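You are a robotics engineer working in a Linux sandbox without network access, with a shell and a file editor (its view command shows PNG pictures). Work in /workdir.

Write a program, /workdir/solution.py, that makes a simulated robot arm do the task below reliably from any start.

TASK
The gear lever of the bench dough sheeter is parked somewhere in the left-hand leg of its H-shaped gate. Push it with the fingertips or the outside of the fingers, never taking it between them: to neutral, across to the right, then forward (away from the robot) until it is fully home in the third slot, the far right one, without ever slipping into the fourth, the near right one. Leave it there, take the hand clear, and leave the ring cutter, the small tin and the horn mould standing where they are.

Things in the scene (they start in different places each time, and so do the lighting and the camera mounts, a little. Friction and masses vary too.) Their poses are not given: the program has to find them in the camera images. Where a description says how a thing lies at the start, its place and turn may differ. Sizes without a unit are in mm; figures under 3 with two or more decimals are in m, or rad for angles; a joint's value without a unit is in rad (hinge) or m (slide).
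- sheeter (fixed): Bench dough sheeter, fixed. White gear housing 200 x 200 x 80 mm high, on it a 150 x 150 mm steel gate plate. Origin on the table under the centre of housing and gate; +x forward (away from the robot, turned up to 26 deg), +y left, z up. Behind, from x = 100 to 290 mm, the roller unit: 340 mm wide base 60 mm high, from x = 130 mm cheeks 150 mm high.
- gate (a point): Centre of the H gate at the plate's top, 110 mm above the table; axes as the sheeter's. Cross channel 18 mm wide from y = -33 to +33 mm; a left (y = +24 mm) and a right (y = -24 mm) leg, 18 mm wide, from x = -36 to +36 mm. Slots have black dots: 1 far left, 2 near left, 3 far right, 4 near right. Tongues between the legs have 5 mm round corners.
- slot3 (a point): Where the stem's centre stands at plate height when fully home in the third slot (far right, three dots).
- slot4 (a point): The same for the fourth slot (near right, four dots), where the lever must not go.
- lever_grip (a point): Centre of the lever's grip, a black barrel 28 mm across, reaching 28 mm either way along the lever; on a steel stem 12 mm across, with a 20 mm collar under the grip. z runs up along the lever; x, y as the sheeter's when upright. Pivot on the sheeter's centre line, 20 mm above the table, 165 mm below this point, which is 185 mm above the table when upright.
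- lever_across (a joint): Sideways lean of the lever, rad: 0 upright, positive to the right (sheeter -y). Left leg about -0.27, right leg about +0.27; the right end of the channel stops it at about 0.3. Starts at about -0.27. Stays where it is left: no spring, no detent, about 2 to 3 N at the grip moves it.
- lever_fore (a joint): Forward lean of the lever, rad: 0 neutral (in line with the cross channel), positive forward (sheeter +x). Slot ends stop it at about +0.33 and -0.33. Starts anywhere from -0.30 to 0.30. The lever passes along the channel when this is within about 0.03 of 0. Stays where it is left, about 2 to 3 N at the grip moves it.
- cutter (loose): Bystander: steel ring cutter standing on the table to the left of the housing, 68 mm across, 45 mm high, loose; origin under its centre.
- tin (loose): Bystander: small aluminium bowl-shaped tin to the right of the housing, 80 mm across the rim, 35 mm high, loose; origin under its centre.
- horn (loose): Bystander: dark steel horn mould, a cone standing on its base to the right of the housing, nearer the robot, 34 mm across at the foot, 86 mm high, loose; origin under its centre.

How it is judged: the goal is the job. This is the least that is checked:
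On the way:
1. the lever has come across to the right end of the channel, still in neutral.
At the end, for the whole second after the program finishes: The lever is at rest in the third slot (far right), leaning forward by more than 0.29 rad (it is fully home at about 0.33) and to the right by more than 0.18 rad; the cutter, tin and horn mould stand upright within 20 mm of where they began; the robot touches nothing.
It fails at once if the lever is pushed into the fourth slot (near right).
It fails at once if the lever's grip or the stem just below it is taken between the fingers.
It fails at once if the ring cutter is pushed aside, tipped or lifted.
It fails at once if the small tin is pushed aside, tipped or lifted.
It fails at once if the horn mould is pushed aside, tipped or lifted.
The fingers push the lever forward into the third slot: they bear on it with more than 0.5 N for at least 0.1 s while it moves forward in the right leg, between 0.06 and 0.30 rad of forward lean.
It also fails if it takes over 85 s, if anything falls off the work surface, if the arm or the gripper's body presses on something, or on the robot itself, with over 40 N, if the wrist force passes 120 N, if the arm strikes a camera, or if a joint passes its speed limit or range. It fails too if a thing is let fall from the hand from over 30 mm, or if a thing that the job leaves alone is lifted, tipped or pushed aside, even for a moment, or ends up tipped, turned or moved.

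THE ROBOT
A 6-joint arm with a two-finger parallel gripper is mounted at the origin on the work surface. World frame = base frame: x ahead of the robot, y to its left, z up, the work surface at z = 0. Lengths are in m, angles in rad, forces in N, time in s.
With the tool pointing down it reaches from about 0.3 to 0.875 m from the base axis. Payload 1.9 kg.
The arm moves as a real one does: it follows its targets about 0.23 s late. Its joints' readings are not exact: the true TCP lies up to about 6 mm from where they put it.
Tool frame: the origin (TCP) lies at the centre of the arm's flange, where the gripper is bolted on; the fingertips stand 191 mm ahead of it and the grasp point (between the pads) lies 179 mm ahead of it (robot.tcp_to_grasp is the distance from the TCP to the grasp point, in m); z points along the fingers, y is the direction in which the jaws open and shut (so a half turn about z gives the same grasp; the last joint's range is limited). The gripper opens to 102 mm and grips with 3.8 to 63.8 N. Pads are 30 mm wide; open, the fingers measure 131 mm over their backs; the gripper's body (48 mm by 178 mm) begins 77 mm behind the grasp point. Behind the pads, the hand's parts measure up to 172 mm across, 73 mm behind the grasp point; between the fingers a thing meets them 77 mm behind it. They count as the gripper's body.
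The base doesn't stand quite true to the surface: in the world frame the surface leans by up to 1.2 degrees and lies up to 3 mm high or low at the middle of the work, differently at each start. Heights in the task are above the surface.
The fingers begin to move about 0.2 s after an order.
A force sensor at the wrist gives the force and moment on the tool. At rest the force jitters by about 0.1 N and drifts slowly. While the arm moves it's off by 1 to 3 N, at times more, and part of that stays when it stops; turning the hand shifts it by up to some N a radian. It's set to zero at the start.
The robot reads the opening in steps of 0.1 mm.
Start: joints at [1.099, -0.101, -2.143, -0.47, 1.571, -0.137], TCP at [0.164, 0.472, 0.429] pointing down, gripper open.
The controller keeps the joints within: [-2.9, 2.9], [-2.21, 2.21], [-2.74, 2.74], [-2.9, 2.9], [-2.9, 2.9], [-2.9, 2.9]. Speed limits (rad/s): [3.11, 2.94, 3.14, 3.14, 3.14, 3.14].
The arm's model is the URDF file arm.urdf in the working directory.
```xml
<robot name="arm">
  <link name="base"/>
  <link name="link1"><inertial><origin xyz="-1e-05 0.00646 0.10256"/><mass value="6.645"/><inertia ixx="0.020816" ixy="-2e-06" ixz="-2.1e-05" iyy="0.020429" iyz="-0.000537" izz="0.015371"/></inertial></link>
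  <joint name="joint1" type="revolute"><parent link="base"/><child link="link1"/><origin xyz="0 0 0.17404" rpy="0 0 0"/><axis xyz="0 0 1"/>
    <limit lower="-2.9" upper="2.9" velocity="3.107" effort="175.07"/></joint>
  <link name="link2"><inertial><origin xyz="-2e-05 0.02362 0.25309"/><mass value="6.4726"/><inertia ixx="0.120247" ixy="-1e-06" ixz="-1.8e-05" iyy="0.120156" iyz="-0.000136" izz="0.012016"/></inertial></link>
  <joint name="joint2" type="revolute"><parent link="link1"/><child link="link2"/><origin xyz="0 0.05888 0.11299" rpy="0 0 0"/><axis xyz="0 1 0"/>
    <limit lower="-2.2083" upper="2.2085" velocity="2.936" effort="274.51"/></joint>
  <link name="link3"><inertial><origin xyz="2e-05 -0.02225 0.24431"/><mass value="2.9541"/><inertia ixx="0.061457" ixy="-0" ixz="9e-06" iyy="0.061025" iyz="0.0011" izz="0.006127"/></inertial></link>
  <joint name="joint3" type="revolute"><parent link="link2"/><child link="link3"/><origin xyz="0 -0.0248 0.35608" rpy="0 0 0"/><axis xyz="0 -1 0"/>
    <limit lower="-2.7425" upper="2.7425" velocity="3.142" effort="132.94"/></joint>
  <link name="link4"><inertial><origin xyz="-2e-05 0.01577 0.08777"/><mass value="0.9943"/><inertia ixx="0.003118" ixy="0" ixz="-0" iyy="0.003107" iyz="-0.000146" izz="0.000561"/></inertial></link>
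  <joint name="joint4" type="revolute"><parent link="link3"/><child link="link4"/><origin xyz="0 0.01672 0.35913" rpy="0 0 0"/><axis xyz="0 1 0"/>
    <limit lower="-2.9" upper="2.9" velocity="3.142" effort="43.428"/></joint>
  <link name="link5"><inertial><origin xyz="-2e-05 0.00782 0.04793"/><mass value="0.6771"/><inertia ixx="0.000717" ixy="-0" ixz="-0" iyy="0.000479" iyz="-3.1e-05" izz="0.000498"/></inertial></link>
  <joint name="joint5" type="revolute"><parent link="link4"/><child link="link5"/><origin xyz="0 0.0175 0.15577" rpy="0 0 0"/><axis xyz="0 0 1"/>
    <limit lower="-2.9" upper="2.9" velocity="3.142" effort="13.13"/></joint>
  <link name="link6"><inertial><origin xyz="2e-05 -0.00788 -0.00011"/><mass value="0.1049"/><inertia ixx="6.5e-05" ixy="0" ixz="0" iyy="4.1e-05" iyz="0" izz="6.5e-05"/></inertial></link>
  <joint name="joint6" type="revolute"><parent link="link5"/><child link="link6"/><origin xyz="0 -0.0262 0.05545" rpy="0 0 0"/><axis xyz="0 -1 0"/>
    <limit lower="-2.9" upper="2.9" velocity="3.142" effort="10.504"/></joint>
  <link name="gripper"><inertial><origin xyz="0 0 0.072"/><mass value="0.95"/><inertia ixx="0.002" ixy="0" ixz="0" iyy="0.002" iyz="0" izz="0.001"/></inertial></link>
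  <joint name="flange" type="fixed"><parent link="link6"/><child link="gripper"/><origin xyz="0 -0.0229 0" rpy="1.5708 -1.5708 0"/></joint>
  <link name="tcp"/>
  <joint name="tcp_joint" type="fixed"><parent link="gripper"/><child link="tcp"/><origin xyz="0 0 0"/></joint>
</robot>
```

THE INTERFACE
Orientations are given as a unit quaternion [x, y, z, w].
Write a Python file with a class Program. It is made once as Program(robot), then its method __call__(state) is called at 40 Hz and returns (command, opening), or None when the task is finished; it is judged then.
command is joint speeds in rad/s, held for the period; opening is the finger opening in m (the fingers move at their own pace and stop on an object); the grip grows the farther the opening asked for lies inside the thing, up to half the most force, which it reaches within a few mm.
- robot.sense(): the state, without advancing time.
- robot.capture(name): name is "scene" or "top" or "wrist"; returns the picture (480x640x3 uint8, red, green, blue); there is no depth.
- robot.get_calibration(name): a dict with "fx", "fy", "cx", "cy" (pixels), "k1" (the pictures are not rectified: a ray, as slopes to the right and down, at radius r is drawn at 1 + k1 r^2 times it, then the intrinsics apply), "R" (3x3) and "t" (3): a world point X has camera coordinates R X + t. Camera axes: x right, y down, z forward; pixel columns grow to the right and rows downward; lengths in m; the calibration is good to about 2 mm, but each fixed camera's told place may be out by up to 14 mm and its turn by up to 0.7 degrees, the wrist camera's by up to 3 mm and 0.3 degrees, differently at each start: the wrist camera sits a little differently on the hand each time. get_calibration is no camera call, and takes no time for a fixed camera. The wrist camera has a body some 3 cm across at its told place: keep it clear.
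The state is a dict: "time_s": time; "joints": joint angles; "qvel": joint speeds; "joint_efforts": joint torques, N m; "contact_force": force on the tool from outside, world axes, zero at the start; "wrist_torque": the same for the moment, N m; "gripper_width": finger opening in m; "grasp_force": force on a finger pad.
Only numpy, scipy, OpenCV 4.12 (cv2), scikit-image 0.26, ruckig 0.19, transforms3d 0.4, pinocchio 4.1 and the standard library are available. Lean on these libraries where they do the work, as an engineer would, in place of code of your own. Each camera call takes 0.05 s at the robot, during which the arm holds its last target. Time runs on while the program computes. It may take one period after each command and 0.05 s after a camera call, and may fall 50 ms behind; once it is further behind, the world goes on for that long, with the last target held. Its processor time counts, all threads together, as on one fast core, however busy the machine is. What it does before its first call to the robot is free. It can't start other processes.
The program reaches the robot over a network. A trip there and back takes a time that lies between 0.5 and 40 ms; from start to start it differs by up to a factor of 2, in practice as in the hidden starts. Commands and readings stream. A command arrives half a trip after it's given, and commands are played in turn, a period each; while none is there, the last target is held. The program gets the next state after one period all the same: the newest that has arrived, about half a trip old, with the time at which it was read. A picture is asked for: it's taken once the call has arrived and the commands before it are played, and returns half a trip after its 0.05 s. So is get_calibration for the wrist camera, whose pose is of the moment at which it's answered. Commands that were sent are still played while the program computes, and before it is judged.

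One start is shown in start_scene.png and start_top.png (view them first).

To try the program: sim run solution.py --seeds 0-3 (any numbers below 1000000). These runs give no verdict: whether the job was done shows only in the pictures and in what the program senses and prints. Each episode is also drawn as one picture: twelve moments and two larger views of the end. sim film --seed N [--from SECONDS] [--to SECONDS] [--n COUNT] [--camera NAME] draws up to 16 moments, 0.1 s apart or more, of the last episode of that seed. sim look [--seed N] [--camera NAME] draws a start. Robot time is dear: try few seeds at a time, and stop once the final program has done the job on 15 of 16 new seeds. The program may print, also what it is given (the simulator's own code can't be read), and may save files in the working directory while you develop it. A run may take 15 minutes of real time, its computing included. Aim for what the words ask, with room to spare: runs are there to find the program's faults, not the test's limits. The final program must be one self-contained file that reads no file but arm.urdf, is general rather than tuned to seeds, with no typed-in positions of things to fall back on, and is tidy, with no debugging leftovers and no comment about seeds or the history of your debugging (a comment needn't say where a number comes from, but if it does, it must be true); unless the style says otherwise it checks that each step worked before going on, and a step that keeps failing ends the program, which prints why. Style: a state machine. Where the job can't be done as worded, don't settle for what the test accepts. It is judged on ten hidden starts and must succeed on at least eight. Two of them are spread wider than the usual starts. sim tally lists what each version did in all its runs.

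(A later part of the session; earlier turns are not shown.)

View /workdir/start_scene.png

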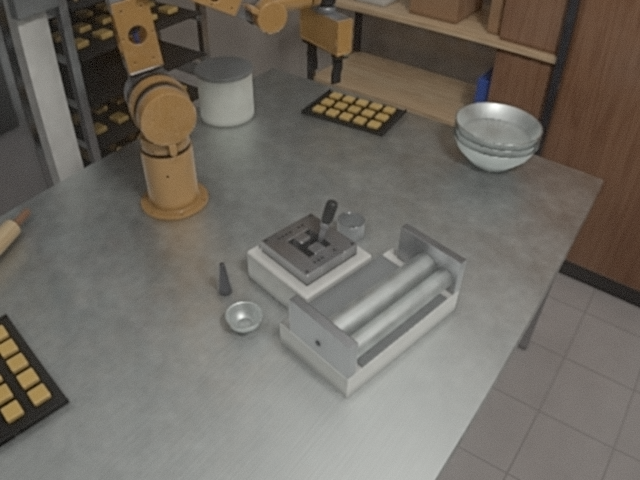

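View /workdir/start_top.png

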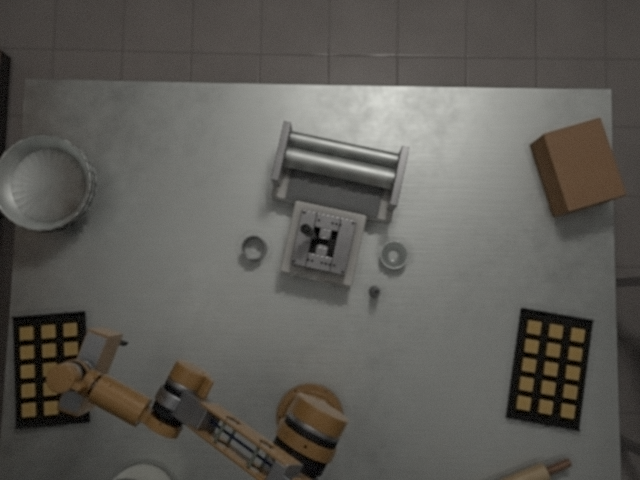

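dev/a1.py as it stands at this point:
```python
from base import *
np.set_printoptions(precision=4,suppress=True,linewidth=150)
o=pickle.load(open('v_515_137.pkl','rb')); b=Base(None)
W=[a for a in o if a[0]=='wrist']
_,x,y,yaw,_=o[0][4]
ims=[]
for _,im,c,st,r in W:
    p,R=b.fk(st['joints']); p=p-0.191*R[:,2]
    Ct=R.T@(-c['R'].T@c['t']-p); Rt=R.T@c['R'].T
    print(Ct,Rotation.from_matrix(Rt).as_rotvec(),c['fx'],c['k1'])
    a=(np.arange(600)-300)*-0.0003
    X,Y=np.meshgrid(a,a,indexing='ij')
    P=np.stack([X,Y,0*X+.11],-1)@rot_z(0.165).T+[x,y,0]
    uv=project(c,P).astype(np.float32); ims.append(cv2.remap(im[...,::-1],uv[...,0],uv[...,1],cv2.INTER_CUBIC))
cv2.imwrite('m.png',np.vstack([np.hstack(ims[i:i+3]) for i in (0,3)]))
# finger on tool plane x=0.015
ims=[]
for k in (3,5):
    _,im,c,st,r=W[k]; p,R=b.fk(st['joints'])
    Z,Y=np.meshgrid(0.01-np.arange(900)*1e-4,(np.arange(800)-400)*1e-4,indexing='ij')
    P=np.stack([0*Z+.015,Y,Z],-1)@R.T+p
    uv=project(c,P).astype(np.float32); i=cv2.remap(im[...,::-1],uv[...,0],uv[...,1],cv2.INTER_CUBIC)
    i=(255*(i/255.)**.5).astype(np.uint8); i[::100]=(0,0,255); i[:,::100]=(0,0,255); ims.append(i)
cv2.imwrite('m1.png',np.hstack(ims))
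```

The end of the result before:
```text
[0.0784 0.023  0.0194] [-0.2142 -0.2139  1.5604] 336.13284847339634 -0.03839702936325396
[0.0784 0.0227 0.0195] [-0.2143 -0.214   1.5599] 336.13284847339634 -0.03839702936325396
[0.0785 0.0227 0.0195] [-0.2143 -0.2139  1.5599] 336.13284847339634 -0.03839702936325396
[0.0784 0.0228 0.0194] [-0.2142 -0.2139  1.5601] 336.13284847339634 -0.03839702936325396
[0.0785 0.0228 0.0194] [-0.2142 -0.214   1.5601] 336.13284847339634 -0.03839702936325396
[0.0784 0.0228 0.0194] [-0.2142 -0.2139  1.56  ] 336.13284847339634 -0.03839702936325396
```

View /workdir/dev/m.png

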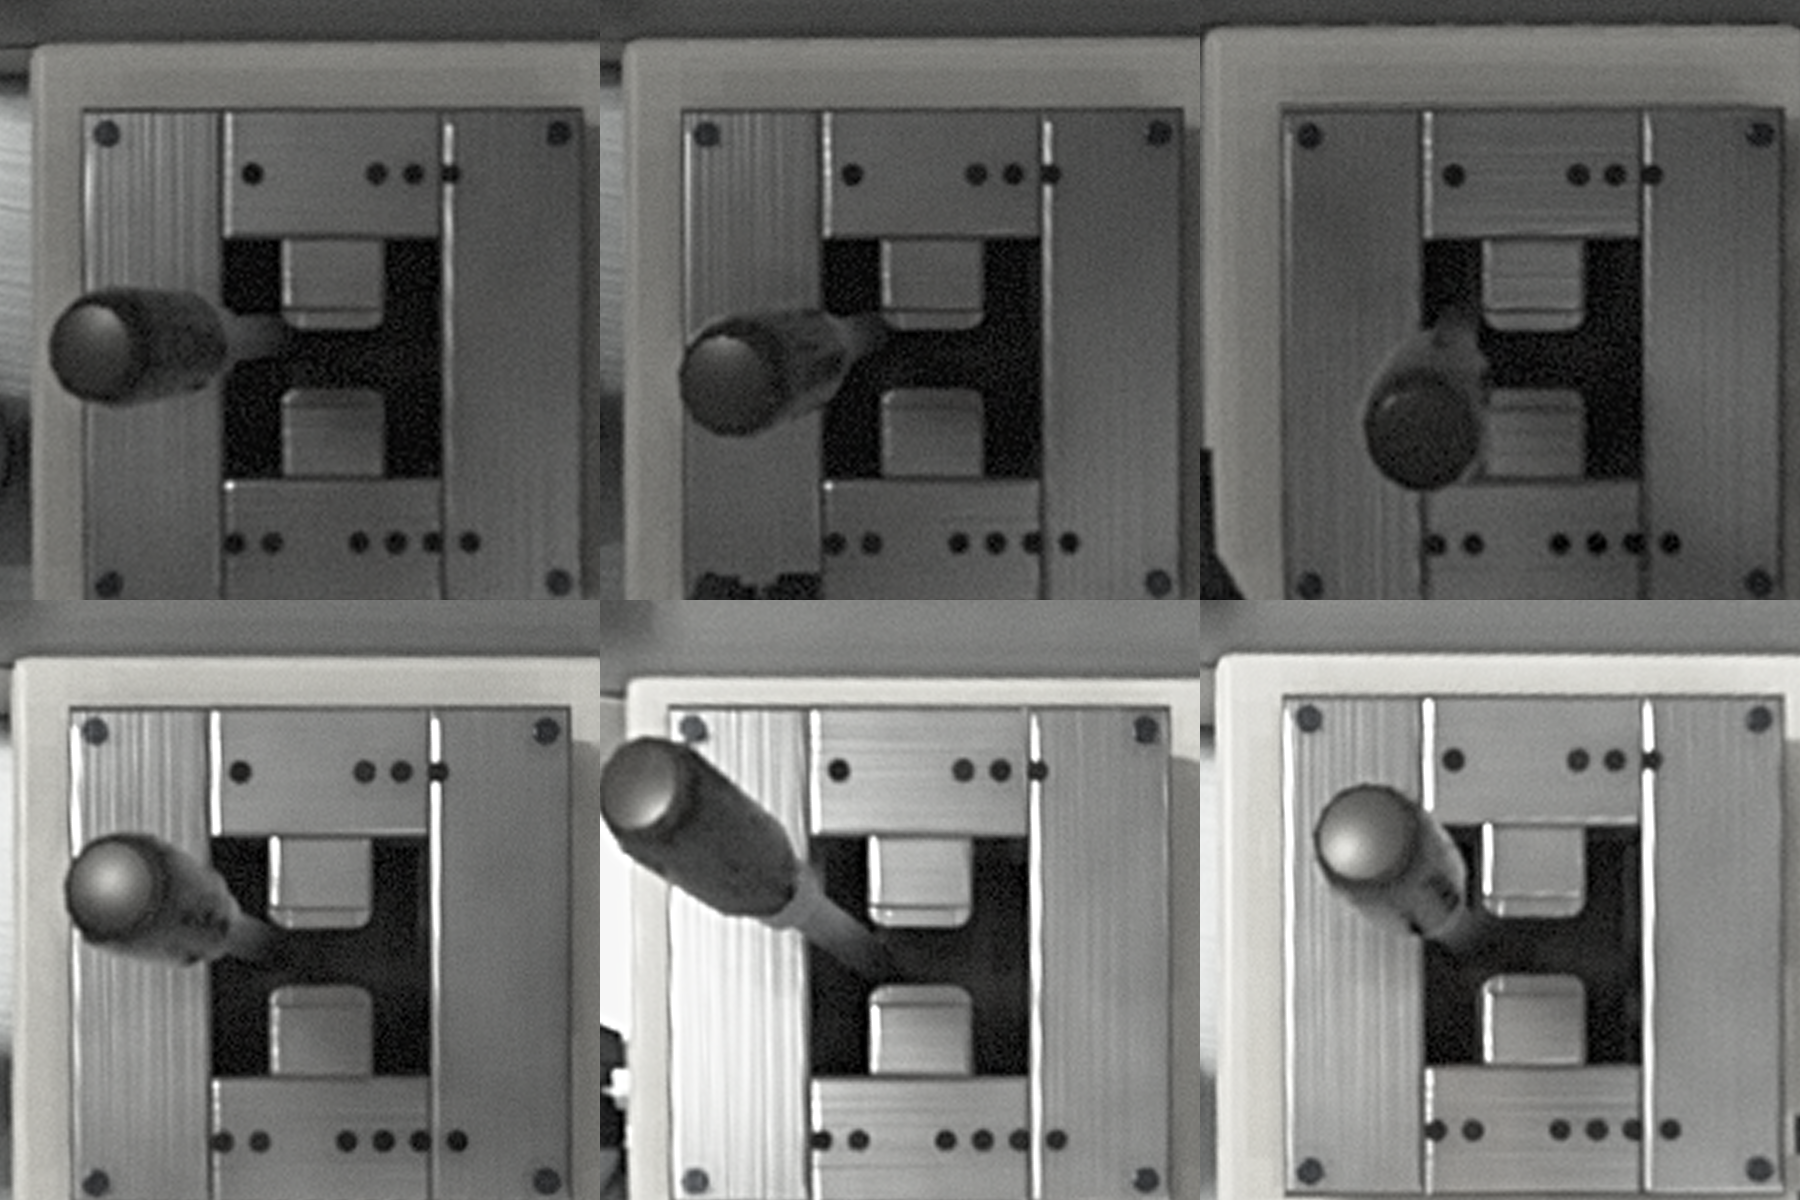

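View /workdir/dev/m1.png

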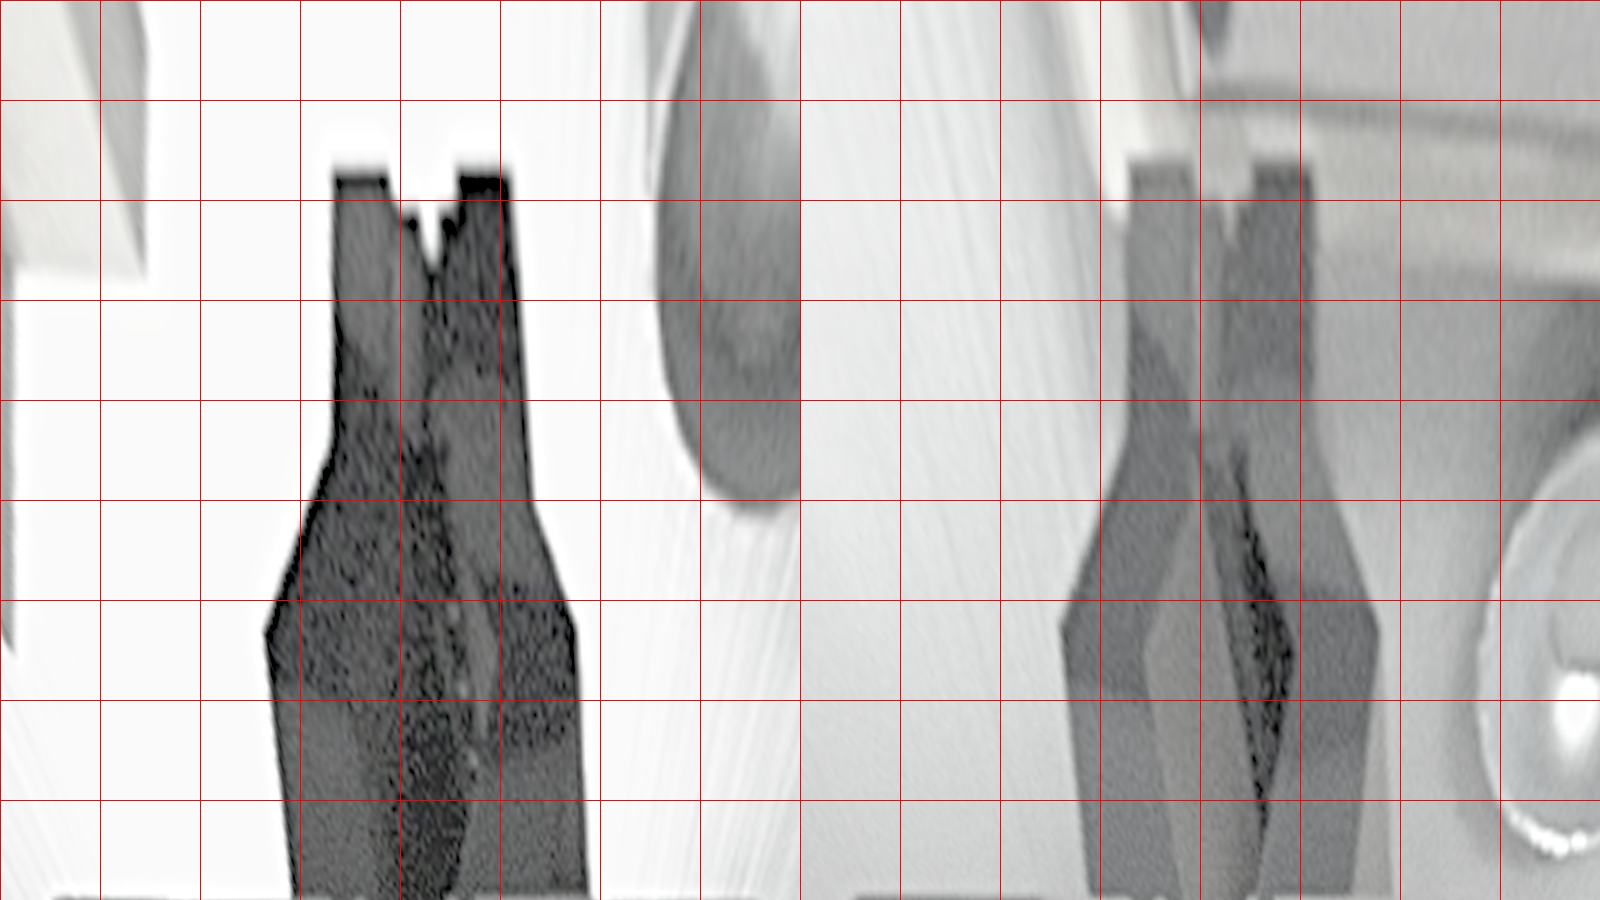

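```bash
cd /workdir/dev; cat > vis.py <<'E'
"""Shift a dough sheeter's gear lever through its H gate into the third slot.

The top camera finds the gate roughly. The wrist camera then fixes the gate's pose from the
dots and screws on its plate, and the lever's two angles from the outline of its grip. The
jaws stay shut and every push is made with the back of a finger. After each push the hand
lifts and looks, and what it sees decides the next state.

Gate frame: origin at the centre of the H on the plate's top, x forward, y left, z up.
"""
from dataclasses import dataclass, replace
from enum import Enum, auto

import cv2
import numpy as np
import pinocchio as pin
from ruckig import InputParameter, Ruckig, Trajectory
from scipy.ndimage import map_coordinates
from scipy.optimize import least_squares, minimize

PERIOD = 0.025

# The sheeter (m, rad).
PLATE_HEIGHT = 0.110
PIVOT = np.array([0.0, 0.0, -0.090])
GRIP_ARM = 0.165
GRIP_PROFILE = np.array([(-28, 11), (-18, 13), (-6, 14), (6, 14), (18, 13.3), (25, 11.5),
                         (28, 8)]) / 1000          # (along the lever from its centre, radius)
DOTS = [(x, y + 11 * (i - (n - 1) / 2), 0)
        for x, y, n in [(55, 24, 1), (-55, 24, 2), (55, -24, 3), (-55, -24, 4)] for i in range(n)]
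SCREWS = [(x, y, 1) for x in (-67, 67) for y in (-67, 67)]
MARKS = np.array(DOTS + SCREWS) / 1000
MARK_RADIUS = 0.0033


# ---------------------------------------------------------------- geometry

def turn_z(angle):
    return pin.rpy.rpyToMatrix(0.0, 0.0, angle)


def transform(pose, points):
    return points @ pose.rotation.T + pose.translation


def nudged(pose, step):
    """The pose shifted by step[:3] and turned by step[3:], in its own axes."""
    return pose * pin.SE3(pin.exp3(np.asarray(step[3:])), np.asarray(step[:3]))


def lever_points(lever, local):
    """Gate coordinates of points given about the grip's centre; lever is (across, fore)."""
    across, fore = lever
    rotation = pin.rpy.rpyToMatrix(across, 0.0, 0.0) @ pin.rpy.rpyToMatrix(0.0, fore, 0.0)
    return (local + np.array([0.0, 0.0, GRIP_ARM])) @ rotation.T + PIVOT


def grip_surface(heights, spokes):
    radii = np.interp(heights, *GRIP_PROFILE.T)
    angles = np.linspace(0, 2 * np.pi, spokes, endpoint=False)
    return np.array([(r * np.cos(a), r * np.sin(a), h)
                     for h, r in zip(heights, radii) for a in angles])


GRIP_RINGS = grip_surface(GRIP_PROFILE[:, 0], 32)


# ---------------------------------------------------------------- vision

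@dataclass
class View:
    """A picture (log brightness) with its camera's calibration and pose in the world."""
    image: np.ndarray
    calibration: dict
    pose: pin.SE3

    @classmethod
    def of(cls, picture, calibration):
        grey = cv2.cvtColor(picture, cv2.COLOR_RGB2GRAY).astype(np.float32)
        pose = pin.SE3(np.array(calibration["R"]), np.array(calibration["t"])).inverse()
        return cls(np.log(grey + 10), calibration, pose)

    def project(self, frame, points):
        """Pixels of points given in a frame."""
        c = self.calibration
        seen = transform(self.pose.inverse() * frame, points)
        slopes = seen[..., :2] / seen[..., 2:]
        slopes = slopes * (1 + c["k1"] * (slopes ** 2).sum(-1, keepdims=True))
        return slopes * (c["fx"], c["fy"]) + (c["cx"], c["cy"])

    def plan(self, frame, cells, step):
        """The frame's z = 0 plane seen from above: rows along x, columns along y."""
        x, y = square_grid(cells, step)
        pixels = self.project(frame, np.stack([x, y, 0 * x], -1)).astype(np.float32)
        return cv2.remap(self.image, pixels, None, cv2.INTER_LINEAR,
                         borderMode=cv2.BORDER_REPLICATE)


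def square_grid(cells, step):
    axis = np.arange(-cells, cells + 1) * step
    return np.meshgrid(axis, axis, indexing="ij")


def plate_template(yaw, cells, step):
    """The middle of the plate from above: light, with the H and the dots dark."""
    u, v = square_grid(3 * cells + 1, step / 3)
    x, y = np.cos(yaw) * u + np.sin(yaw) * v, np.cos(yaw) * v - np.sin(yaw) * u
    dark = (abs(y) < 0.033) & ((abs(x) < 0.009) | ((abs(x) < 0.036) & (abs(y) > 0.015)))
    for mark_x, mark_y, _ in MARKS[:len(DOTS)]:
        dark |= (x - mark_x) ** 2 + (y - mark_y) ** 2 < MARK_RADIUS ** 2
    light = cv2.resize(np.float32(~dark), (2 * cells + 1,) * 2, interpolation=cv2.INTER_AREA)
    return cv2.GaussianBlur(light, (0, 0), 0.8)


def match_plate(view, frame, reach, yaws, step):
    """Search the frame's plane for the plate. Returns its pose and the correlation."""
    half, slack = round(0.058 / step), round(reach / step)
    plan = view.plan(frame, half + slack, step)
    found = []
    for yaw in yaws:
        scores = cv2.matchTemplate(plan, plate_template(yaw, half, step), cv2.TM_CCOEFF_NORMED)
        _, score, _, (column, row) = cv2.minMaxLoc(scores)
        found.append((score, (row - slack) * step, (column - slack) * step, yaw))
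    score, x, y, yaw = max(found)
    return nudged(frame, (x, y, 0, 0, 0, yaw)), score


def find_marks(view, gate):
    """The dots and screws visible near where `gate` puts them: (gate points, pixels)."""
    step, cells, half, slack = 0.0005, 170, 10, 7
    disc = np.float32(np.hypot(*square_grid(half, step)) > MARK_RADIUS)
    scores = cv2.matchTemplate(view.plan(gate, cells, step), cv2.GaussianBlur(disc, (0, 0), 1.2),
                               cv2.TM_CCOEFF_NORMED)
    marks, places = [], []
    for mark in MARKS:
        corner = np.round(mark[:2] / step).astype(int) + cells - half - slack
        window = scores[corner[0]:corner[0] + 2 * slack + 1, corner[1]:corner[1] + 2 * slack + 1]
        i, j = np.unravel_index(window.argmax(), window.shape)
        if window[i, j] < 0.65 or not (0 < i < 2 * slack and 0 < j < 2 * slack):
            continue
        between = [(a - c) / (2 * (a - 2 * b + c))
                   for a, b, c in (window[i - 1:i + 2, j], window[i, j - 1:j + 2])]
        marks.append(mark)
        places.append([*((corner + (i, j) + between - cells + half) * step), 0.0])
    return np.reshape(marks, (-1, 3)), view.project(gate, np.reshape(places, (-1, 3)))


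def fit_gate(sightings, gate):
    """Fit the gate's pose and the wrist camera's mounting error to all (view, marks, pixels).

    Returns the pose and the last view, its camera pose fitted closely to its own marks.
    """
    def misses(sighting, pose, camera_step):
        view, marks, pixels = sighting
        moved = replace(view, pose=nudged(view.pose, camera_step))
        return (moved.project(pose, marks) - pixels).ravel() / 0.3

    def all_misses(p):
        pose = nudged(gate, p[:6])
        return np.concatenate([misses(s, pose, p[6:]) for s in sightings]
                              + [p[6:9] / 0.002, p[9:] / 0.003, pose.rotation[:2, 2] / 0.015])

    p = least_squares(all_misses, np.zeros(12), loss="soft_l1", x_scale=0.002).x
    pose = nudged(gate, p[:6])
    own = least_squares(lambda q: np.r_[misses(sightings[-1], pose, q), (q - p[6:]) / 0.002],
                        p[6:], loss="soft_l1", x_scale=0.002).x
    view = sightings[-1][0]
    error = np.median(abs(misses(sightings[-1], pose, own))) * 0.3
    fit_gate.p = p
    return pose, replace(view, pose=nudged(view.pose, own)), error


def grip_outline(view, gate, lever, count=80):
    """Evenly spaced pixels round the grip's outline, and the outward normals there."""
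    pixels = view.project(gate, lever_points(lever, GRIP_RINGS))
    hull = pixels[cv2.convexHull(np.float32(pixels), returnPoints=False)[:, 0]]
    hull = np.vstack([hull, hull[:1]]) @ (1, 1j)
    along = np.r_[0, np.cumsum(abs(np.diff(hull)))]
    outline = np.interp(np.linspace(0, along[-1], count, endpoint=False), along, hull)
    normals = -1j * (np.roll(outline, -1) - np.roll(outline, 1))
    return outline, normals / abs(normals)


def find_lever(view, gate):
    """The (across, fore) at which the grip's outline best lies on edges, and how well (0..1)."""
    def scorer(blur):
        smooth = cv2.GaussianBlur(view.image, (0, 0), blur)
        rows, columns = np.gradient(smooth)
        gradient = (columns + 1j * rows) * blur

        def score(lever):
            outline, normals = grip_outline(view, gate, lever)
            g = map_coordinates(gradient, [outline.imag, outline.real], order=1) / normals
            edge = g.real * abs(g.real) / (abs(g) + 1e-9) / (abs(g) + 0.06)
            return np.maximum(edge, -0.3 * edge).mean()
        return score

    grid = np.arange(-0.33, 0.331, 0.015)
    candidates = [(a, f) for a in grid for f in grid if 0.2 < abs(a) < 0.32 or abs(f) < 0.07]
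    candidates.sort(key=scorer(2.0), reverse=True)
    fine = scorer(0.9)
    fits = [minimize(lambda lever: -fine(lever), start, method="Nelder-Mead",
                     options={"initial_simplex": start + 0.006 * np.eye(3, 2),
                              "xatol": 3e-4, "fatol": 1e-3})
            for start in np.array(candidates[:8])]
    best = min(fits, key=lambda fit: fit.fun)
    find_lever.second = max([fine(c) for c in candidates[:300] if np.hypot(*(c-best.x))>0.05])
    return best.x, -best.fun
E
cat > a2.py <<'E'
from vis import *
import pickle,time
np.set_printoptions(precision=4,suppress=True,linewidth=150)
o=pickle.load(open('v_515_137.pkl','rb'))
gate,sc=match_plate(View.of(*o[0][1:3]),pin.SE3(np.eye(3),np.array([.55,0,.11])),.35,np.radians(np.arange(-40,41,4)),.0025)
print(gate.translation,sc)
S=[];ims=[]
for _,im,c,st,r in [a for a in o if a[0]=='wrist']:
    t=time.time();v=View.of(im,c)
    g,sc=match_plate(v,gate,.05,np.radians(np.arange(-8,8.1,2)),.0012)
    m,px=find_marks(v,g); S.append((v,m,px))
    gate,v2,e=fit_gate(S,g); t1=time.time()
    L,s=find_lever(v2,gate)
    print('%.2f'%sc,len(m),'%.2f'%e,gate.translation,pin.rpy.matrixToRpy(gate.rotation),fit_gate.p[6:],L,'%.2f %.2f'%(s,find_lever.second),'%.2f %.2f'%(t1-t,time.time()-t1))
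    ol,n=grip_outline(v2,gate,L); c0=ol.mean(); x0,y0=int(c0.real)-50,int(c0.imag)-50
    i=cv2.resize(im[y0:y0+100,x0:x0+100,::-1],None,fx=6,fy=6,interpolation=cv2.INTER_CUBIC)
    for p in ol: cv2.circle(i,(int((p.real-x0+.5)*6),int((p.imag-y0+.5)*6)),1,(0,0,255),-1)
    ims.append(i)
cv2.imwrite('m.png',np.vstack([np.hstack(ims[i:i+3]) for i in (0,3)]))
E
python3 a2.py
```

View /workdir/dev/m.png

```text
[0.515  0.1375 0.11  ] 0.8517914414405823
0.89 14 0.07 [0.4996 0.1247 0.112 ] [ 0.0061 -0.0032  0.1673] [ 0.     -0.     -0.     -0.0001  0.0002  0.0001] [-0.2661  0.0661] 0.63 0.33 0.04 0.15
0.89 13 0.03 [0.4995 0.1258 0.112 ] [ 0.0107 -0.0057  0.1687] [ 0.     -0.     -0.      0.0004 -0.0025 -0.0022] [-0.2626  0.0661] 0.50 0.32 0.05 0.14
0.85 14 0.07 [0.4994 0.1256 0.1119] [ 0.0094 -0.005   0.1676] [ 0.     -0.0001 -0.     -0.0003 -0.0023 -0.0008] [-0.258   0.0666] 0.45 0.30 0.04 0.15
0.87 14 0.08 [0.5012 0.1269 0.1118] [ 0.0083 -0.0065  0.1677] [-0.001  -0.0021 -0.0004 -0.0003 -0.0018 -0.0007] [-0.2625  0.069 ] 0.55 0.29 0.04 0.15
0.87 14 0.07 [0.5012 0.1269 0.1119] [ 0.0078 -0.0072  0.1676] [-0.0012 -0.002  -0.0004 -0.0001 -0.0013 -0.0006] [-0.263   0.0703] 0.69 0.35 0.05 0.15
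0.87 14 0.09 [0.5011 0.1269 0.1119] [ 0.0087 -0.0076  0.1672] [-0.001  -0.002  -0.0004 -0.0002 -0.0019 -0.0002] [-0.2624  0.0706] 0.51 0.29 0.05 0.15
```

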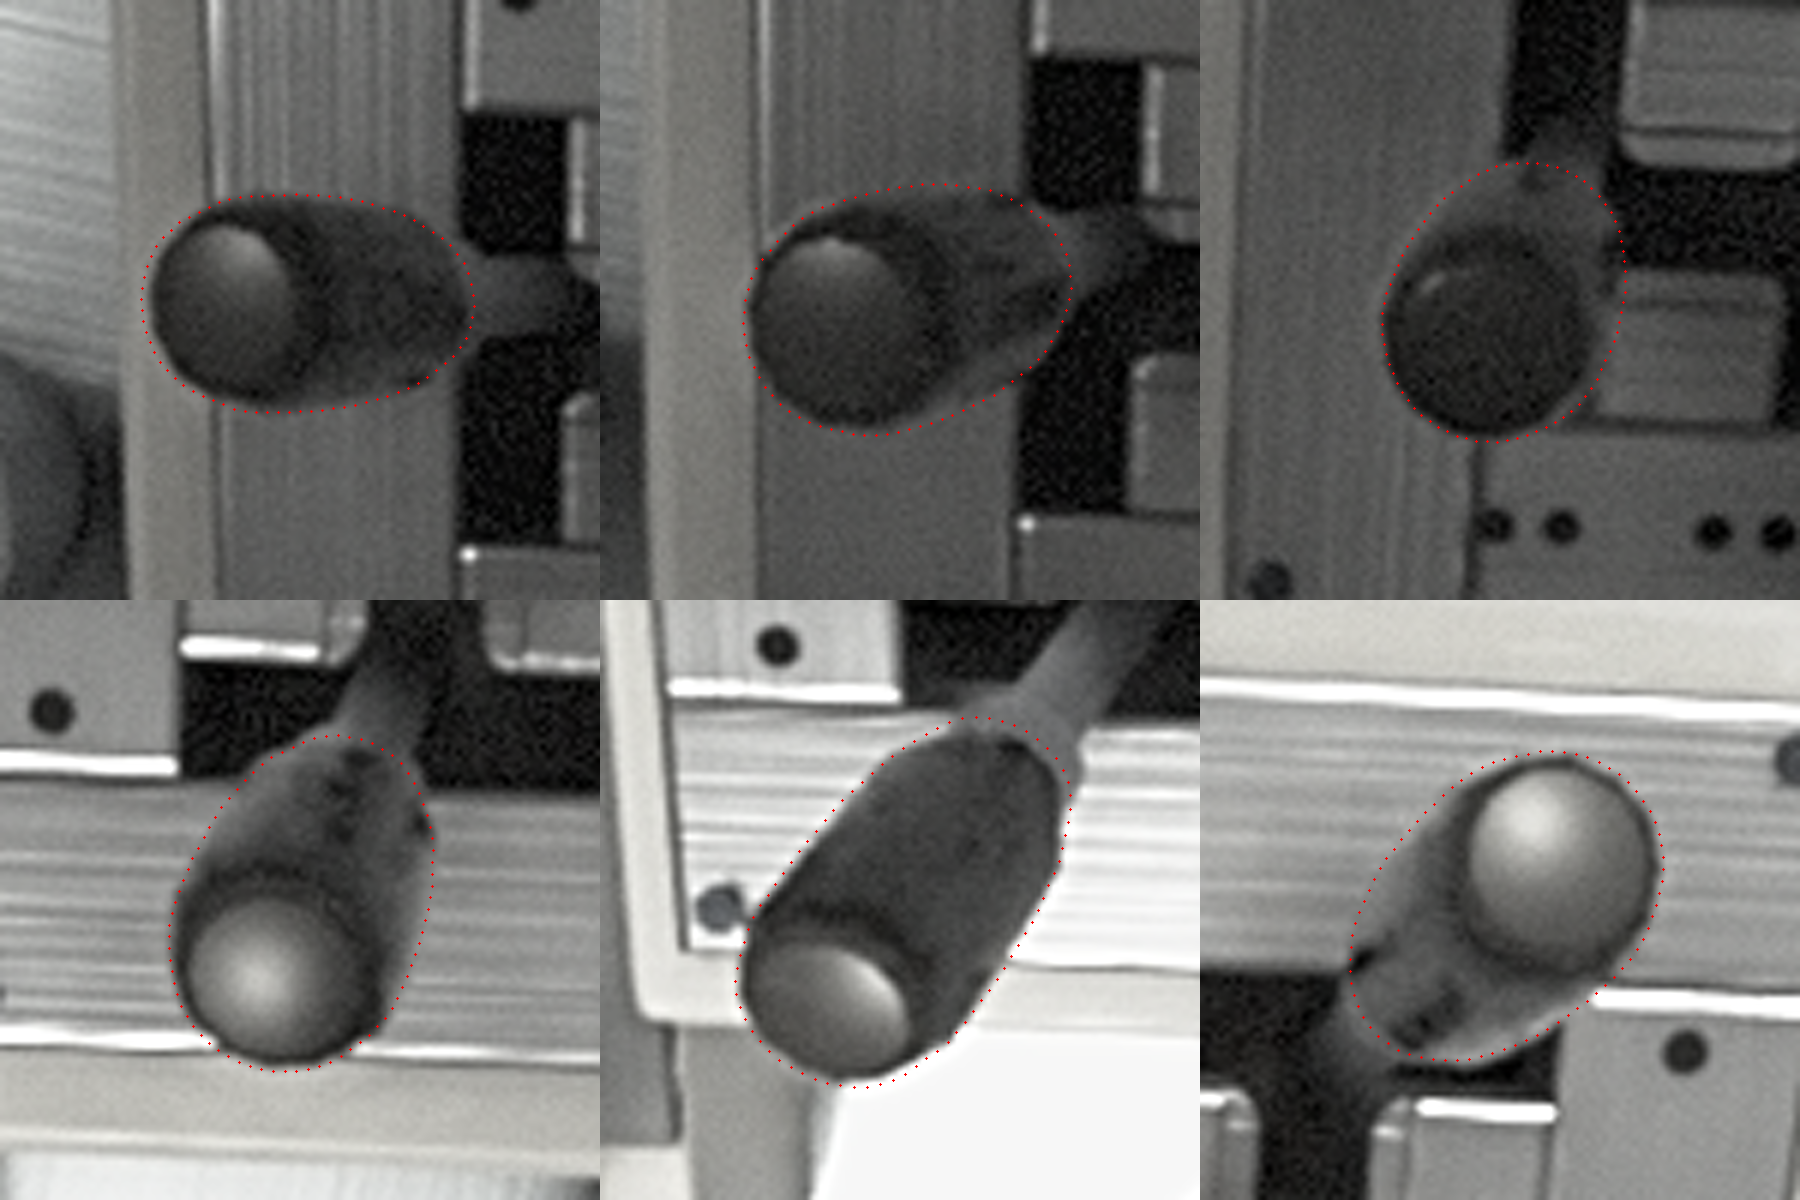

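```bash
cd /workdir/dev; cat > a3.py <<'E'
import vis
from vis import *
import pickle,time
np.set_printoptions(precision=4,suppress=True,linewidth=150)
o=pickle.load(open('v_515_137.pkl','rb'))
gate=pin.SE3(turn_z(.167),np.array([.501,.127,.112]))
S=[]
for _,im,c,st,r in [a for a in o if a[0]=='wrist']:
    v=View.of(im,c); g,sc=match_plate(v,gate,.05,[0],.0012); S.append((v,*find_marks(v,g)))
V=[]
for i in range(6):
    gate,v2,e=fit_gate(S[i+1:]+S[:i+1],gate)
    r,c=np.gradient(cv2.GaussianBlur(np.exp(v2.image),(0,0),.8)); V.append((gate,v2,(c+1j*r)/cv2.GaussianBlur(np.exp(v2.image),(0,0),3)))
def f(p):
    vis.GRIP_PROFILE=np.array([(-28,p[2]),(-18,p[3]),(-6,p[4]),(6,p[5]),(18,p[6]),(25,p[7]),(28,p[8])])/1000
    vis.GRIP_RINGS=grip_surface(vis.GRIP_PROFILE[:,0],32); s=0
    for g0,v,G in V:
        ol,n=grip_outline(v,g0,p[:2]/100,160); g=map_coordinates(G,[ol.imag,ol.real],order=1)/n
        e=g.real*abs(g.real)/(abs(g)+1e-9)/(abs(g)+.15); s+=np.maximum(e,-.3*e).mean()
    return -s/6
p=np.array([-26.3,6.9,11,13,14,14,13.3,11.5,8]);print(f(p))
for k in range(3):
    r=minimize(f,p,method='Nelder-Mead',options=dict(initial_simplex=p-.5*np.eye(10,9),maxfev=1500));p=r.x;print(p,r.fun)
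E
python3 a3.py
```

```text
-0.3963136839534204
[-26.0834   6.8912   8.9125  12.6551  12.6328  12.7573  12.6333  11.2944   8.3686] -0.48617124080035673
[-26.0834   6.8912   8.9125  12.6551  12.3053  12.7573  12.6333  11.2944   8.2837] -0.48617124146028895
[-26.0834   6.8912   8.9125  12.6552  11.9746  12.7575  12.6332  11.2943   8.2012] -0.4861712423910069
```

```bash
cd /workdir; python3 - <<'E'
s=open('dev/vis.py').read()
s=s.replace("    fit_gate.p = p\n","")
s=s.replace("    find_lever.second = max([fine(c) for c in candidates[:300] if np.hypot(*(c-best.x))>0.05])\n","")
a=s.index("GRIP_PROFILE = "); b=s.index("DOTS = ")
s=s[:a]+'''GRIP_PROFILE = np.array([(-28, 9.5), (-18, 13), (0, 13.2), (18, 13), (25, 11.5),
                         (28, 8.5)]) / 1000        # as seen: (along from the centre, radius)
'''+s[b:]
s=s.replace('''MARK_RADIUS = 0.0033
''','''MARK_RADIUS = 0.0033
ACROSS_STOP = 0.29
FORE_STOP = 0.315

# What counts as done, as the wrist camera sees it (rad).
NEUTRAL_WITHIN = 0.015
CHANNEL_WITHIN = 0.045
LEFT_LEG_BELOW = -0.22
RIGHT_END_ABOVE = 0.265
RIGHT_LEG_ABOVE = 0.22
HOME_ABOVE = 0.30

# The hand (m, N, s).
FINGER_LENGTH = 0.191
FINGER_BACK = np.array([(0, 9), (27, 9.5), (46, 15.5)]) / 1000  # (above the tip, from the middle)
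TRAVEL_HEIGHT = 0.140       # fingertips above the plate; the lever's top is at most 0.103
STANDOFF = 0.012
TRAVEL_SPEED = 0.25
LOWERING_SPEED = 0.08
PUSH_SPEED = 0.04
CREEP_SPEED = 0.005
STOP_FORCE = 7.0
BUMP_FORCE = 10.0
TRIES = 4
TIME_ALLOWED = 78.0

AHEAD = np.array([1.0, 0.0, 0.0])
RIGHT = np.array([0.0, -1.0, 0.0])
UP = np.array([0.0, 0.0, 1.0])
''')
s=s.replace('''GRIP_RINGS = grip_surface(GRIP_PROFILE[:, 0], 32)
''','''GRIP_RINGS = grip_surface(GRIP_PROFILE[:, 0], 32)
GRIP_SKIN = grip_surface(np.linspace(-0.028, 0.028, 57), 32)


def touching_tip(lever, direction):
    """Where the fingertips stand when a finger's back just meets the grip along a direction."""
    tip = lever_points(lever, np.array([0.0, 0.0, 0.004])) - 0.008 * UP
    skin = lever_points(lever, GRIP_SKIN) - tip
    skin = skin[skin[:, 2] >= 0]
    return tip + direction * np.min(skin @ direction - np.interp(skin[:, 2], *FINGER_BACK.T))


def push_path(start, end, direction):
    """Fingertip points that carry the lever from one (across, fore) to another."""
    return np.array([touching_tip(lever, direction) for lever in np.linspace(start, end, 7)])


def hand_rotation(heading):
    """Fingers down, the camera's side of the hand toward `heading`."""
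    return turn_z(heading) @ np.diag([1.0, -1.0, -1.0])
''')
s+='''

# ---------------------------------------------------------------- motion

def ramp(distance, speed, acceleration):
    """Jerk-limited progress from 0 to `distance`, one value a period."""
    if distance < 1e-6:
        return []
    goal = InputParameter(1)
    goal.target_position = [distance]
    goal.max_velocity = [speed]
    goal.max_acceleration = [acceleration]
    goal.max_jerk = [8 * acceleration]
    trajectory = Trajectory(1)
    Ruckig(1).calculate(goal, trajectory)
    times = np.arange(PERIOD, trajectory.duration, PERIOD)
    return [trajectory.at_time(t)[0][0] for t in times] + [distance]


class Abort(Exception):
    """The job cannot go on."""


class Arm:
    """Moves the fingertips. The moves are generators of joint speeds, one a period."""

    def __init__(self):
        self.model = pin.buildModelFromUrdf("arm.urdf")
        self.data = self.model.createData()
        self.tcp = self.model.getFrameId("tcp")
        self.state = None
        self.target = None

    def update(self, state):
        self.state = state
        if self.target is None:
            self.target = np.array(state["joints"])

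    @property
    def force(self):
        return np.array(self.state["contact_force"])

    def tip_pose(self, joints):
        pin.framesForwardKinematics(self.model, self.data, np.asarray(joints))
        return nudged(self.data.oMf[self.tcp], (0, 0, FINGER_LENGTH, 0, 0, 0))

    def solve(self, tip_pose, joints):
        wanted = nudged(tip_pose, (0, 0, -FINGER_LENGTH, 0, 0, 0))
        for _ in range(40):
            pin.framesForwardKinematics(self.model, self.data, joints)
            error = pin.log6(self.data.oMf[self.tcp].actInv(wanted)).vector
            if abs(error).max() < 1e-6:
                if (abs(joints) < self.model.upperPositionLimit - 0.03).all():
                    return joints
                break
            jacobian = pin.computeFrameJacobian(self.model, self.data, joints, self.tcp, pin.LOCAL)
            step = np.linalg.solve(jacobian, error)
            joints = joints + step * min(1.0, 0.3 / abs(step).max())
        raise Abort(f"the fingertips cannot reach {tip_pose.translation.round(3)}")

    def step_to(self, joints):
        speeds = (joints - self.target) / PERIOD
        self.target = joints
        return speeds

    def swing(self, tip_pose):
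        """Go to a fingers-down pose by a straight line in the joints."""
        start, guess = self.target, self.target.copy()
        guess[0] = np.arctan2(tip_pose.translation[1], tip_pose.translation[0])
        guess[5] = guess[0] - np.arctan2(tip_pose.rotation[1, 0], tip_pose.rotation[0, 0])
        change = self.solve(tip_pose, guess) - start
        distance = abs(change * (2, 2, 2, 1, 1, 1)).max()
        for done in ramp(distance, 2.0, 5.0):
            yield self.step_to(start + change * done / distance)

    def trace(self, points, speed, halt=lambda: False):
        """Move through world points without turning. Returns True if `halt` cut it short."""
        start = self.tip_pose(self.target)
        points = np.vstack([start.translation, points])
        along = np.r_[0, np.cumsum(np.linalg.norm(np.diff(points, axis=0), axis=1))]
        for done in ramp(along[-1], speed, 0.8):
            if halt():
                return True
            point = np.array([np.interp(done, along, axis) for axis in points.T])
            yield self.step_to(self.solve(pin.SE3(start.rotation, point), self.target))
        return False

    def settle(self, halt=lambda: False):
        """Wait for the arm to catch up with its target. Returns True if `halt` cut it short."""
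        for _ in range(round(1.5 / PERIOD)):
            if halt():
                return True
            if (abs(self.state["joints"] - self.target).max() < 0.003
                    and abs(np.array(self.state["qvel"])).max() < 0.006):
                break
            yield np.zeros(6)
        return False

    def give_way(self):
        """Take the target back to where the arm is, so that it presses no further."""
        change = np.array(self.state["joints"]) - self.target
        steps = int(abs(change).max() / (0.5 * PERIOD)) + 1
        for _ in range(steps):
            yield self.step_to(self.target + change / steps)


# ---------------------------------------------------------------- the task

class State(Enum):
    FIND_SHEETER = auto()
    SURVEY = auto()
    LOOK = auto()
    TO_NEUTRAL = auto()
    ACROSS = auto()
    FORWARD = auto()
    WITHDRAW = auto()
    DONE = auto()


class Program:
    """Each state is a generator of joint speeds that returns the next state."""

    def __init__(self, robot):
        self.robot = robot
        self.arm = Arm()
        self.gate = None            # its pose in the world
        self.lever = None           # (across, fore) as last seen
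        self.sightings = []
        self.side = 1               # the leg the lever should be in: 1 left, -1 right
        self.neutral_aim = {1: 0.0, -1: 0.0}    # fore to aim for, by direction of the push
        self.last_neutral_push = None
        self.pressed_home = False
        self.commands = self.run()

    def __call__(self, state):
        self.arm.update(state)
        speeds = next(self.commands, None)
        return None if speeds is None else (speeds, 0.0)

    def run(self):
        handlers = {State.FIND_SHEETER: self.find_sheeter, State.SURVEY: self.survey,
                    State.LOOK: self.look, State.TO_NEUTRAL: self.to_neutral,
                    State.ACROSS: self.across, State.FORWARD: self.forward,
                    State.WITHDRAW: self.withdraw}
        visits = dict.fromkeys(State, 0)
        state = State.FIND_SHEETER
        try:
            while state is not State.DONE:
                visits[state] += 1
                if state is not State.LOOK and visits[state] > TRIES:
                    raise Abort(f"no success in {TRIES} tries")
                if state is not State.WITHDRAW and self.arm.state["time_s"] > TIME_ALLOWED:
                    raise Abort("out of time")
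                self.report(state.name)
                state = yield from handlers[state]()
            self.report("done: the lever is home in the third slot")
        except Abort as reason:
            self.report(f"FAILED in {state.name}: {reason}")

    def report(self, text):
        print(f"{self.arm.state['time_s']:5.1f} s  {text}")

    # States

    def find_sheeter(self):
        yield np.zeros(6)
        workspace = pin.SE3(np.eye(3), np.array([0.55, 0.0, PLATE_HEIGHT]))
        self.gate, score = match_plate(self.picture("top"), workspace, 0.35,
                                       np.radians(np.arange(-40, 41, 4)), 0.0025)
        if score < 0.65:
            self.report(f"no gate in the top picture (match {score:.2f})")
            return State.FIND_SHEETER
        return State.SURVEY

    def survey(self):
        """A first close view, at a heading of its own so that the camera's offset shows."""
        yield from self.hover(np.array([-0.06, 0.0, TRAVEL_HEIGHT + 0.03]), 0.0)
        return State.SURVEY if self.sight_gate() is None else State.LOOK

    def look(self):
        self.lever = yield from self.measure_lever()
        across, fore = self.lever
        if self.last_neutral_push is not None and abs(fore) < CHANNEL_WITHIN:
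            self.neutral_aim[self.last_neutral_push] -= fore
        self.last_neutral_push = None

        if across > RIGHT_LEG_ABOVE and fore > CHANNEL_WITHIN:
            return State.WITHDRAW if fore > HOME_ABOVE and self.pressed_home else State.FORWARD
        if across > RIGHT_LEG_ABOVE and fore < -CHANNEL_WITHIN:
            raise Abort("the lever is in the mouth of the fourth slot")
        if across > RIGHT_END_ABOVE:
            return State.FORWARD
        if abs(fore) > (NEUTRAL_WITHIN if across < LEFT_LEG_BELOW else CHANNEL_WITHIN):
            return State.TO_NEUTRAL
        return State.ACROSS

    def to_neutral(self):
        across, fore = self.lever
        sense = -1 if fore > 0 else 1
        end = (across, self.neutral_aim[sense])
        yield from self.push(end, sense * AHEAD, np.pi / 2, to_stop=False)
        self.last_neutral_push = sense
        return State.LOOK

    def across(self):
        yield from self.push((ACROSS_STOP, 0.0), RIGHT, 0.0, to_stop=True)
        self.side = -1
        return State.LOOK

    def forward(self):
        end = (self.lever[0], FORE_STOP)
        self.pressed_home = yield from self.push(end, AHEAD, -np.pi / 2, to_stop=True)
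        return State.LOOK

    def withdraw(self):
        tip = self.arm.tip_pose(self.arm.target).translation
        yield from self.arm.trace([tip + 0.04 * UP], TRAVEL_SPEED)
        yield from self.arm.settle()
        return State.DONE

    # Seeing

    def picture(self, camera):
        return View.of(self.robot.capture(camera), self.robot.get_calibration(camera))

    def sight_gate(self):
        """Refine the gate's pose with a wrist picture. Returns the view, or None if it's poor."""
        view = self.picture("wrist")
        gate, score = match_plate(view, self.gate, 0.06, np.radians(np.arange(-8, 9, 2)), 0.0012)
        marks, pixels = find_marks(view, gate)
        if score > 0.55 and len(marks) >= 8:
            sightings = self.sightings + [(view, marks, pixels)]
            gate, view, error = fit_gate(sightings, gate)
            if error < 0.4:
                self.gate, self.sightings = gate, sightings
                return view
        self.report(f"gate not seen well (match {score:.2f}, {len(marks)} marks)")
        return None

    def measure_lever(self):
        """Look at the lever from the side it leans away from, moving on while the view is poor."""
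        for x, y in [(0.0, 0.11), (0.04, 0.12), (-0.04, 0.12), (0.0, 0.08)]:
            tip = np.array([x - 0.02 * self.side, -y * self.side, TRAVEL_HEIGHT])
            yield from self.hover(tip, self.side * np.pi / 2)
            view = self.sight_gate()
            if view is None:
                continue
            lever, score = find_lever(view, self.gate)
            self.report(f"lever across {lever[0]:+.3f}, fore {lever[1]:+.3f} (match {score:.2f})")
            if score > 0.42:
                return lever
        raise Abort("cannot make out the lever")

    # Moving, in the gate's frame

    def hover(self, tip, heading):
        yield from self.arm.swing(self.gate * pin.SE3(hand_rotation(heading), tip))
        yield from self.arm.settle()

    def slide(self, points, speed, halt=lambda: False):
        """Trace the points and settle. Returns True if `halt` cut that short."""
        points = transform(self.gate, np.array(points))
        halted = ((yield from self.arm.trace(points, speed, halt))
                  or (yield from self.arm.settle(halt)))
        if halted:
            yield from self.arm.give_way()
        return halted

    def push(self, end, direction, heading, to_stop):
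        """Come down beside the grip, push the lever to `end`, back off and lift.

        With `to_stop` the last of the way is crept until the gate's stop is felt.
        Returns whether it was felt.
        """
        arm = self.arm
        path = push_path(self.lever, end, direction)
        beside = path[0] - STANDOFF * direction
        yield from self.hover(np.r_[beside[:2], TRAVEL_HEIGHT], heading)
        free = arm.force

        def bumped():
            return np.linalg.norm(arm.force - free) > BUMP_FORCE

        def stopped():
            return (free - arm.force) @ self.gate.rotation @ direction > STOP_FORCE or bumped()

        felt_stop = False
        if (yield from self.slide([beside], LOWERING_SPEED, bumped)):
            self.report("bumped on the way down")
        else:
            free = arm.force
            last = path[-1] - (0.005 if to_stop else 0.0) * direction
            route = [point for point in path if (last - point) @ direction > 0] + [last]
            if (yield from self.slide(route, PUSH_SPEED, bumped)):
                self.report("the lever is blocked")
            elif to_stop:
                felt_stop = yield from self.slide([last + 0.015 * direction], CREEP_SPEED, stopped)

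        here = transform(self.gate.inverse(), arm.tip_pose(arm.target).translation)
        clear = here - STANDOFF * direction
        yield from arm.trace(transform(self.gate, np.array([clear])), LOWERING_SPEED)
        yield from self.slide([np.r_[clear[:2], TRAVEL_HEIGHT]], TRAVEL_SPEED)
        return felt_stop
'''
open('solution.py','w').write(s)
E
cat > dev/hook.py <<'E'

import pickle as _pk
_P=Program
class Program(_P):
    def __init__(s,robot):
        super().__init__(robot); s.log=[]; s.pics=[]; s.ev=[]
    def picture(s,cam):
        im=s.robot.capture(cam); c=s.robot.get_calibration(cam); s.pics.append((cam,im,c,s.arm.state['time_s'])); return View.of(im,c)
    def report(s,t):
        super().report(t); s.ev.append((s.arm.state['time_s'],t))
    def __call__(s,st):
        r=super().__call__(st); s.log.append((st,s.arm.target.copy()))
        if r is None:
            g=s.gate; print('gate',g.translation.round(4),pin.rpy.matrixToRpy(g.rotation).round(3))
            _pk.dump(dict(log=s.log,pics=s.pics,ev=s.ev,gate=g.homogeneous),open('dev/run_%d_%d.pkl'%(g.translation[0]*1000,g.translation[1]*1000),'wb'))
        return r
E
cat solution.py dev/hook.py > dev/t.py; sim run dev/t.py --seeds 2
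```

```text
seed 2: ran (61.23 s, 2.06 s of it while the program computed)
  peaks (forces smoothed over 0.04 s; joint_speed as a share of its limit): {'wrist_N': 13.65, 'joint_speed': 0.63}
  printed:
      0.0 s  FIND_SHEETER
      0.0 s  SURVEY
      2.4 s  LOOK
      4.5 s  lever across -0.261, fore +0.066 (match 0.57)
      4.5 s  TO_NEUTRAL
     10.8 s  LOOK
     12.3 s  lever across -0.256, fore -0.002 (match 0.59)
     12.3 s  ACROSS
     22.7 s  LOOK
     24.8 s  lever across +0.294, fore -0.000 (match 0.42)
     26.2 s  lever across -0.013, fore -0.011 (match 0.33)
     27.9 s  lever across -0.008, fore +0.007 (match 0.33)
     29.2 s  lever across +0.293, fore +0.002 (match 0.63)
     29.2 s  FORWARD
     33.9 s  the lever is blocked
     35.7 s  LOOK
     37.2 s  lever across +0.299, fore +0.195 (match 0.47)
     37.2 s  FORWARD
     41.4 s  the lever is blocked
     43.1 s  LOOK
     44.7 s  lever across +0.300, fore +0.226 (match 0.50)
     44.7 s  FORWARD
     48.9 s  the lever is blocked
     50.6 s  LOOK
     52.1 s  lever across +0.299, fore +0.256 (match 0.52)
     52.1 s  FORWARD
     56.3 s  the lever is blocked
     58.1 s  LOOK
     59.6 s  lever across +0.299, fore +0.274 (match 0.54)
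     59.6 s  FAILED in FORWARD: no success in 4 tries
    gate [0.5011 0.1269 0.1125] [ 0.006 -0.008  0.166]
seed 2 drawn, picture: /workdir/pics/film_3_2.png
1 run
```

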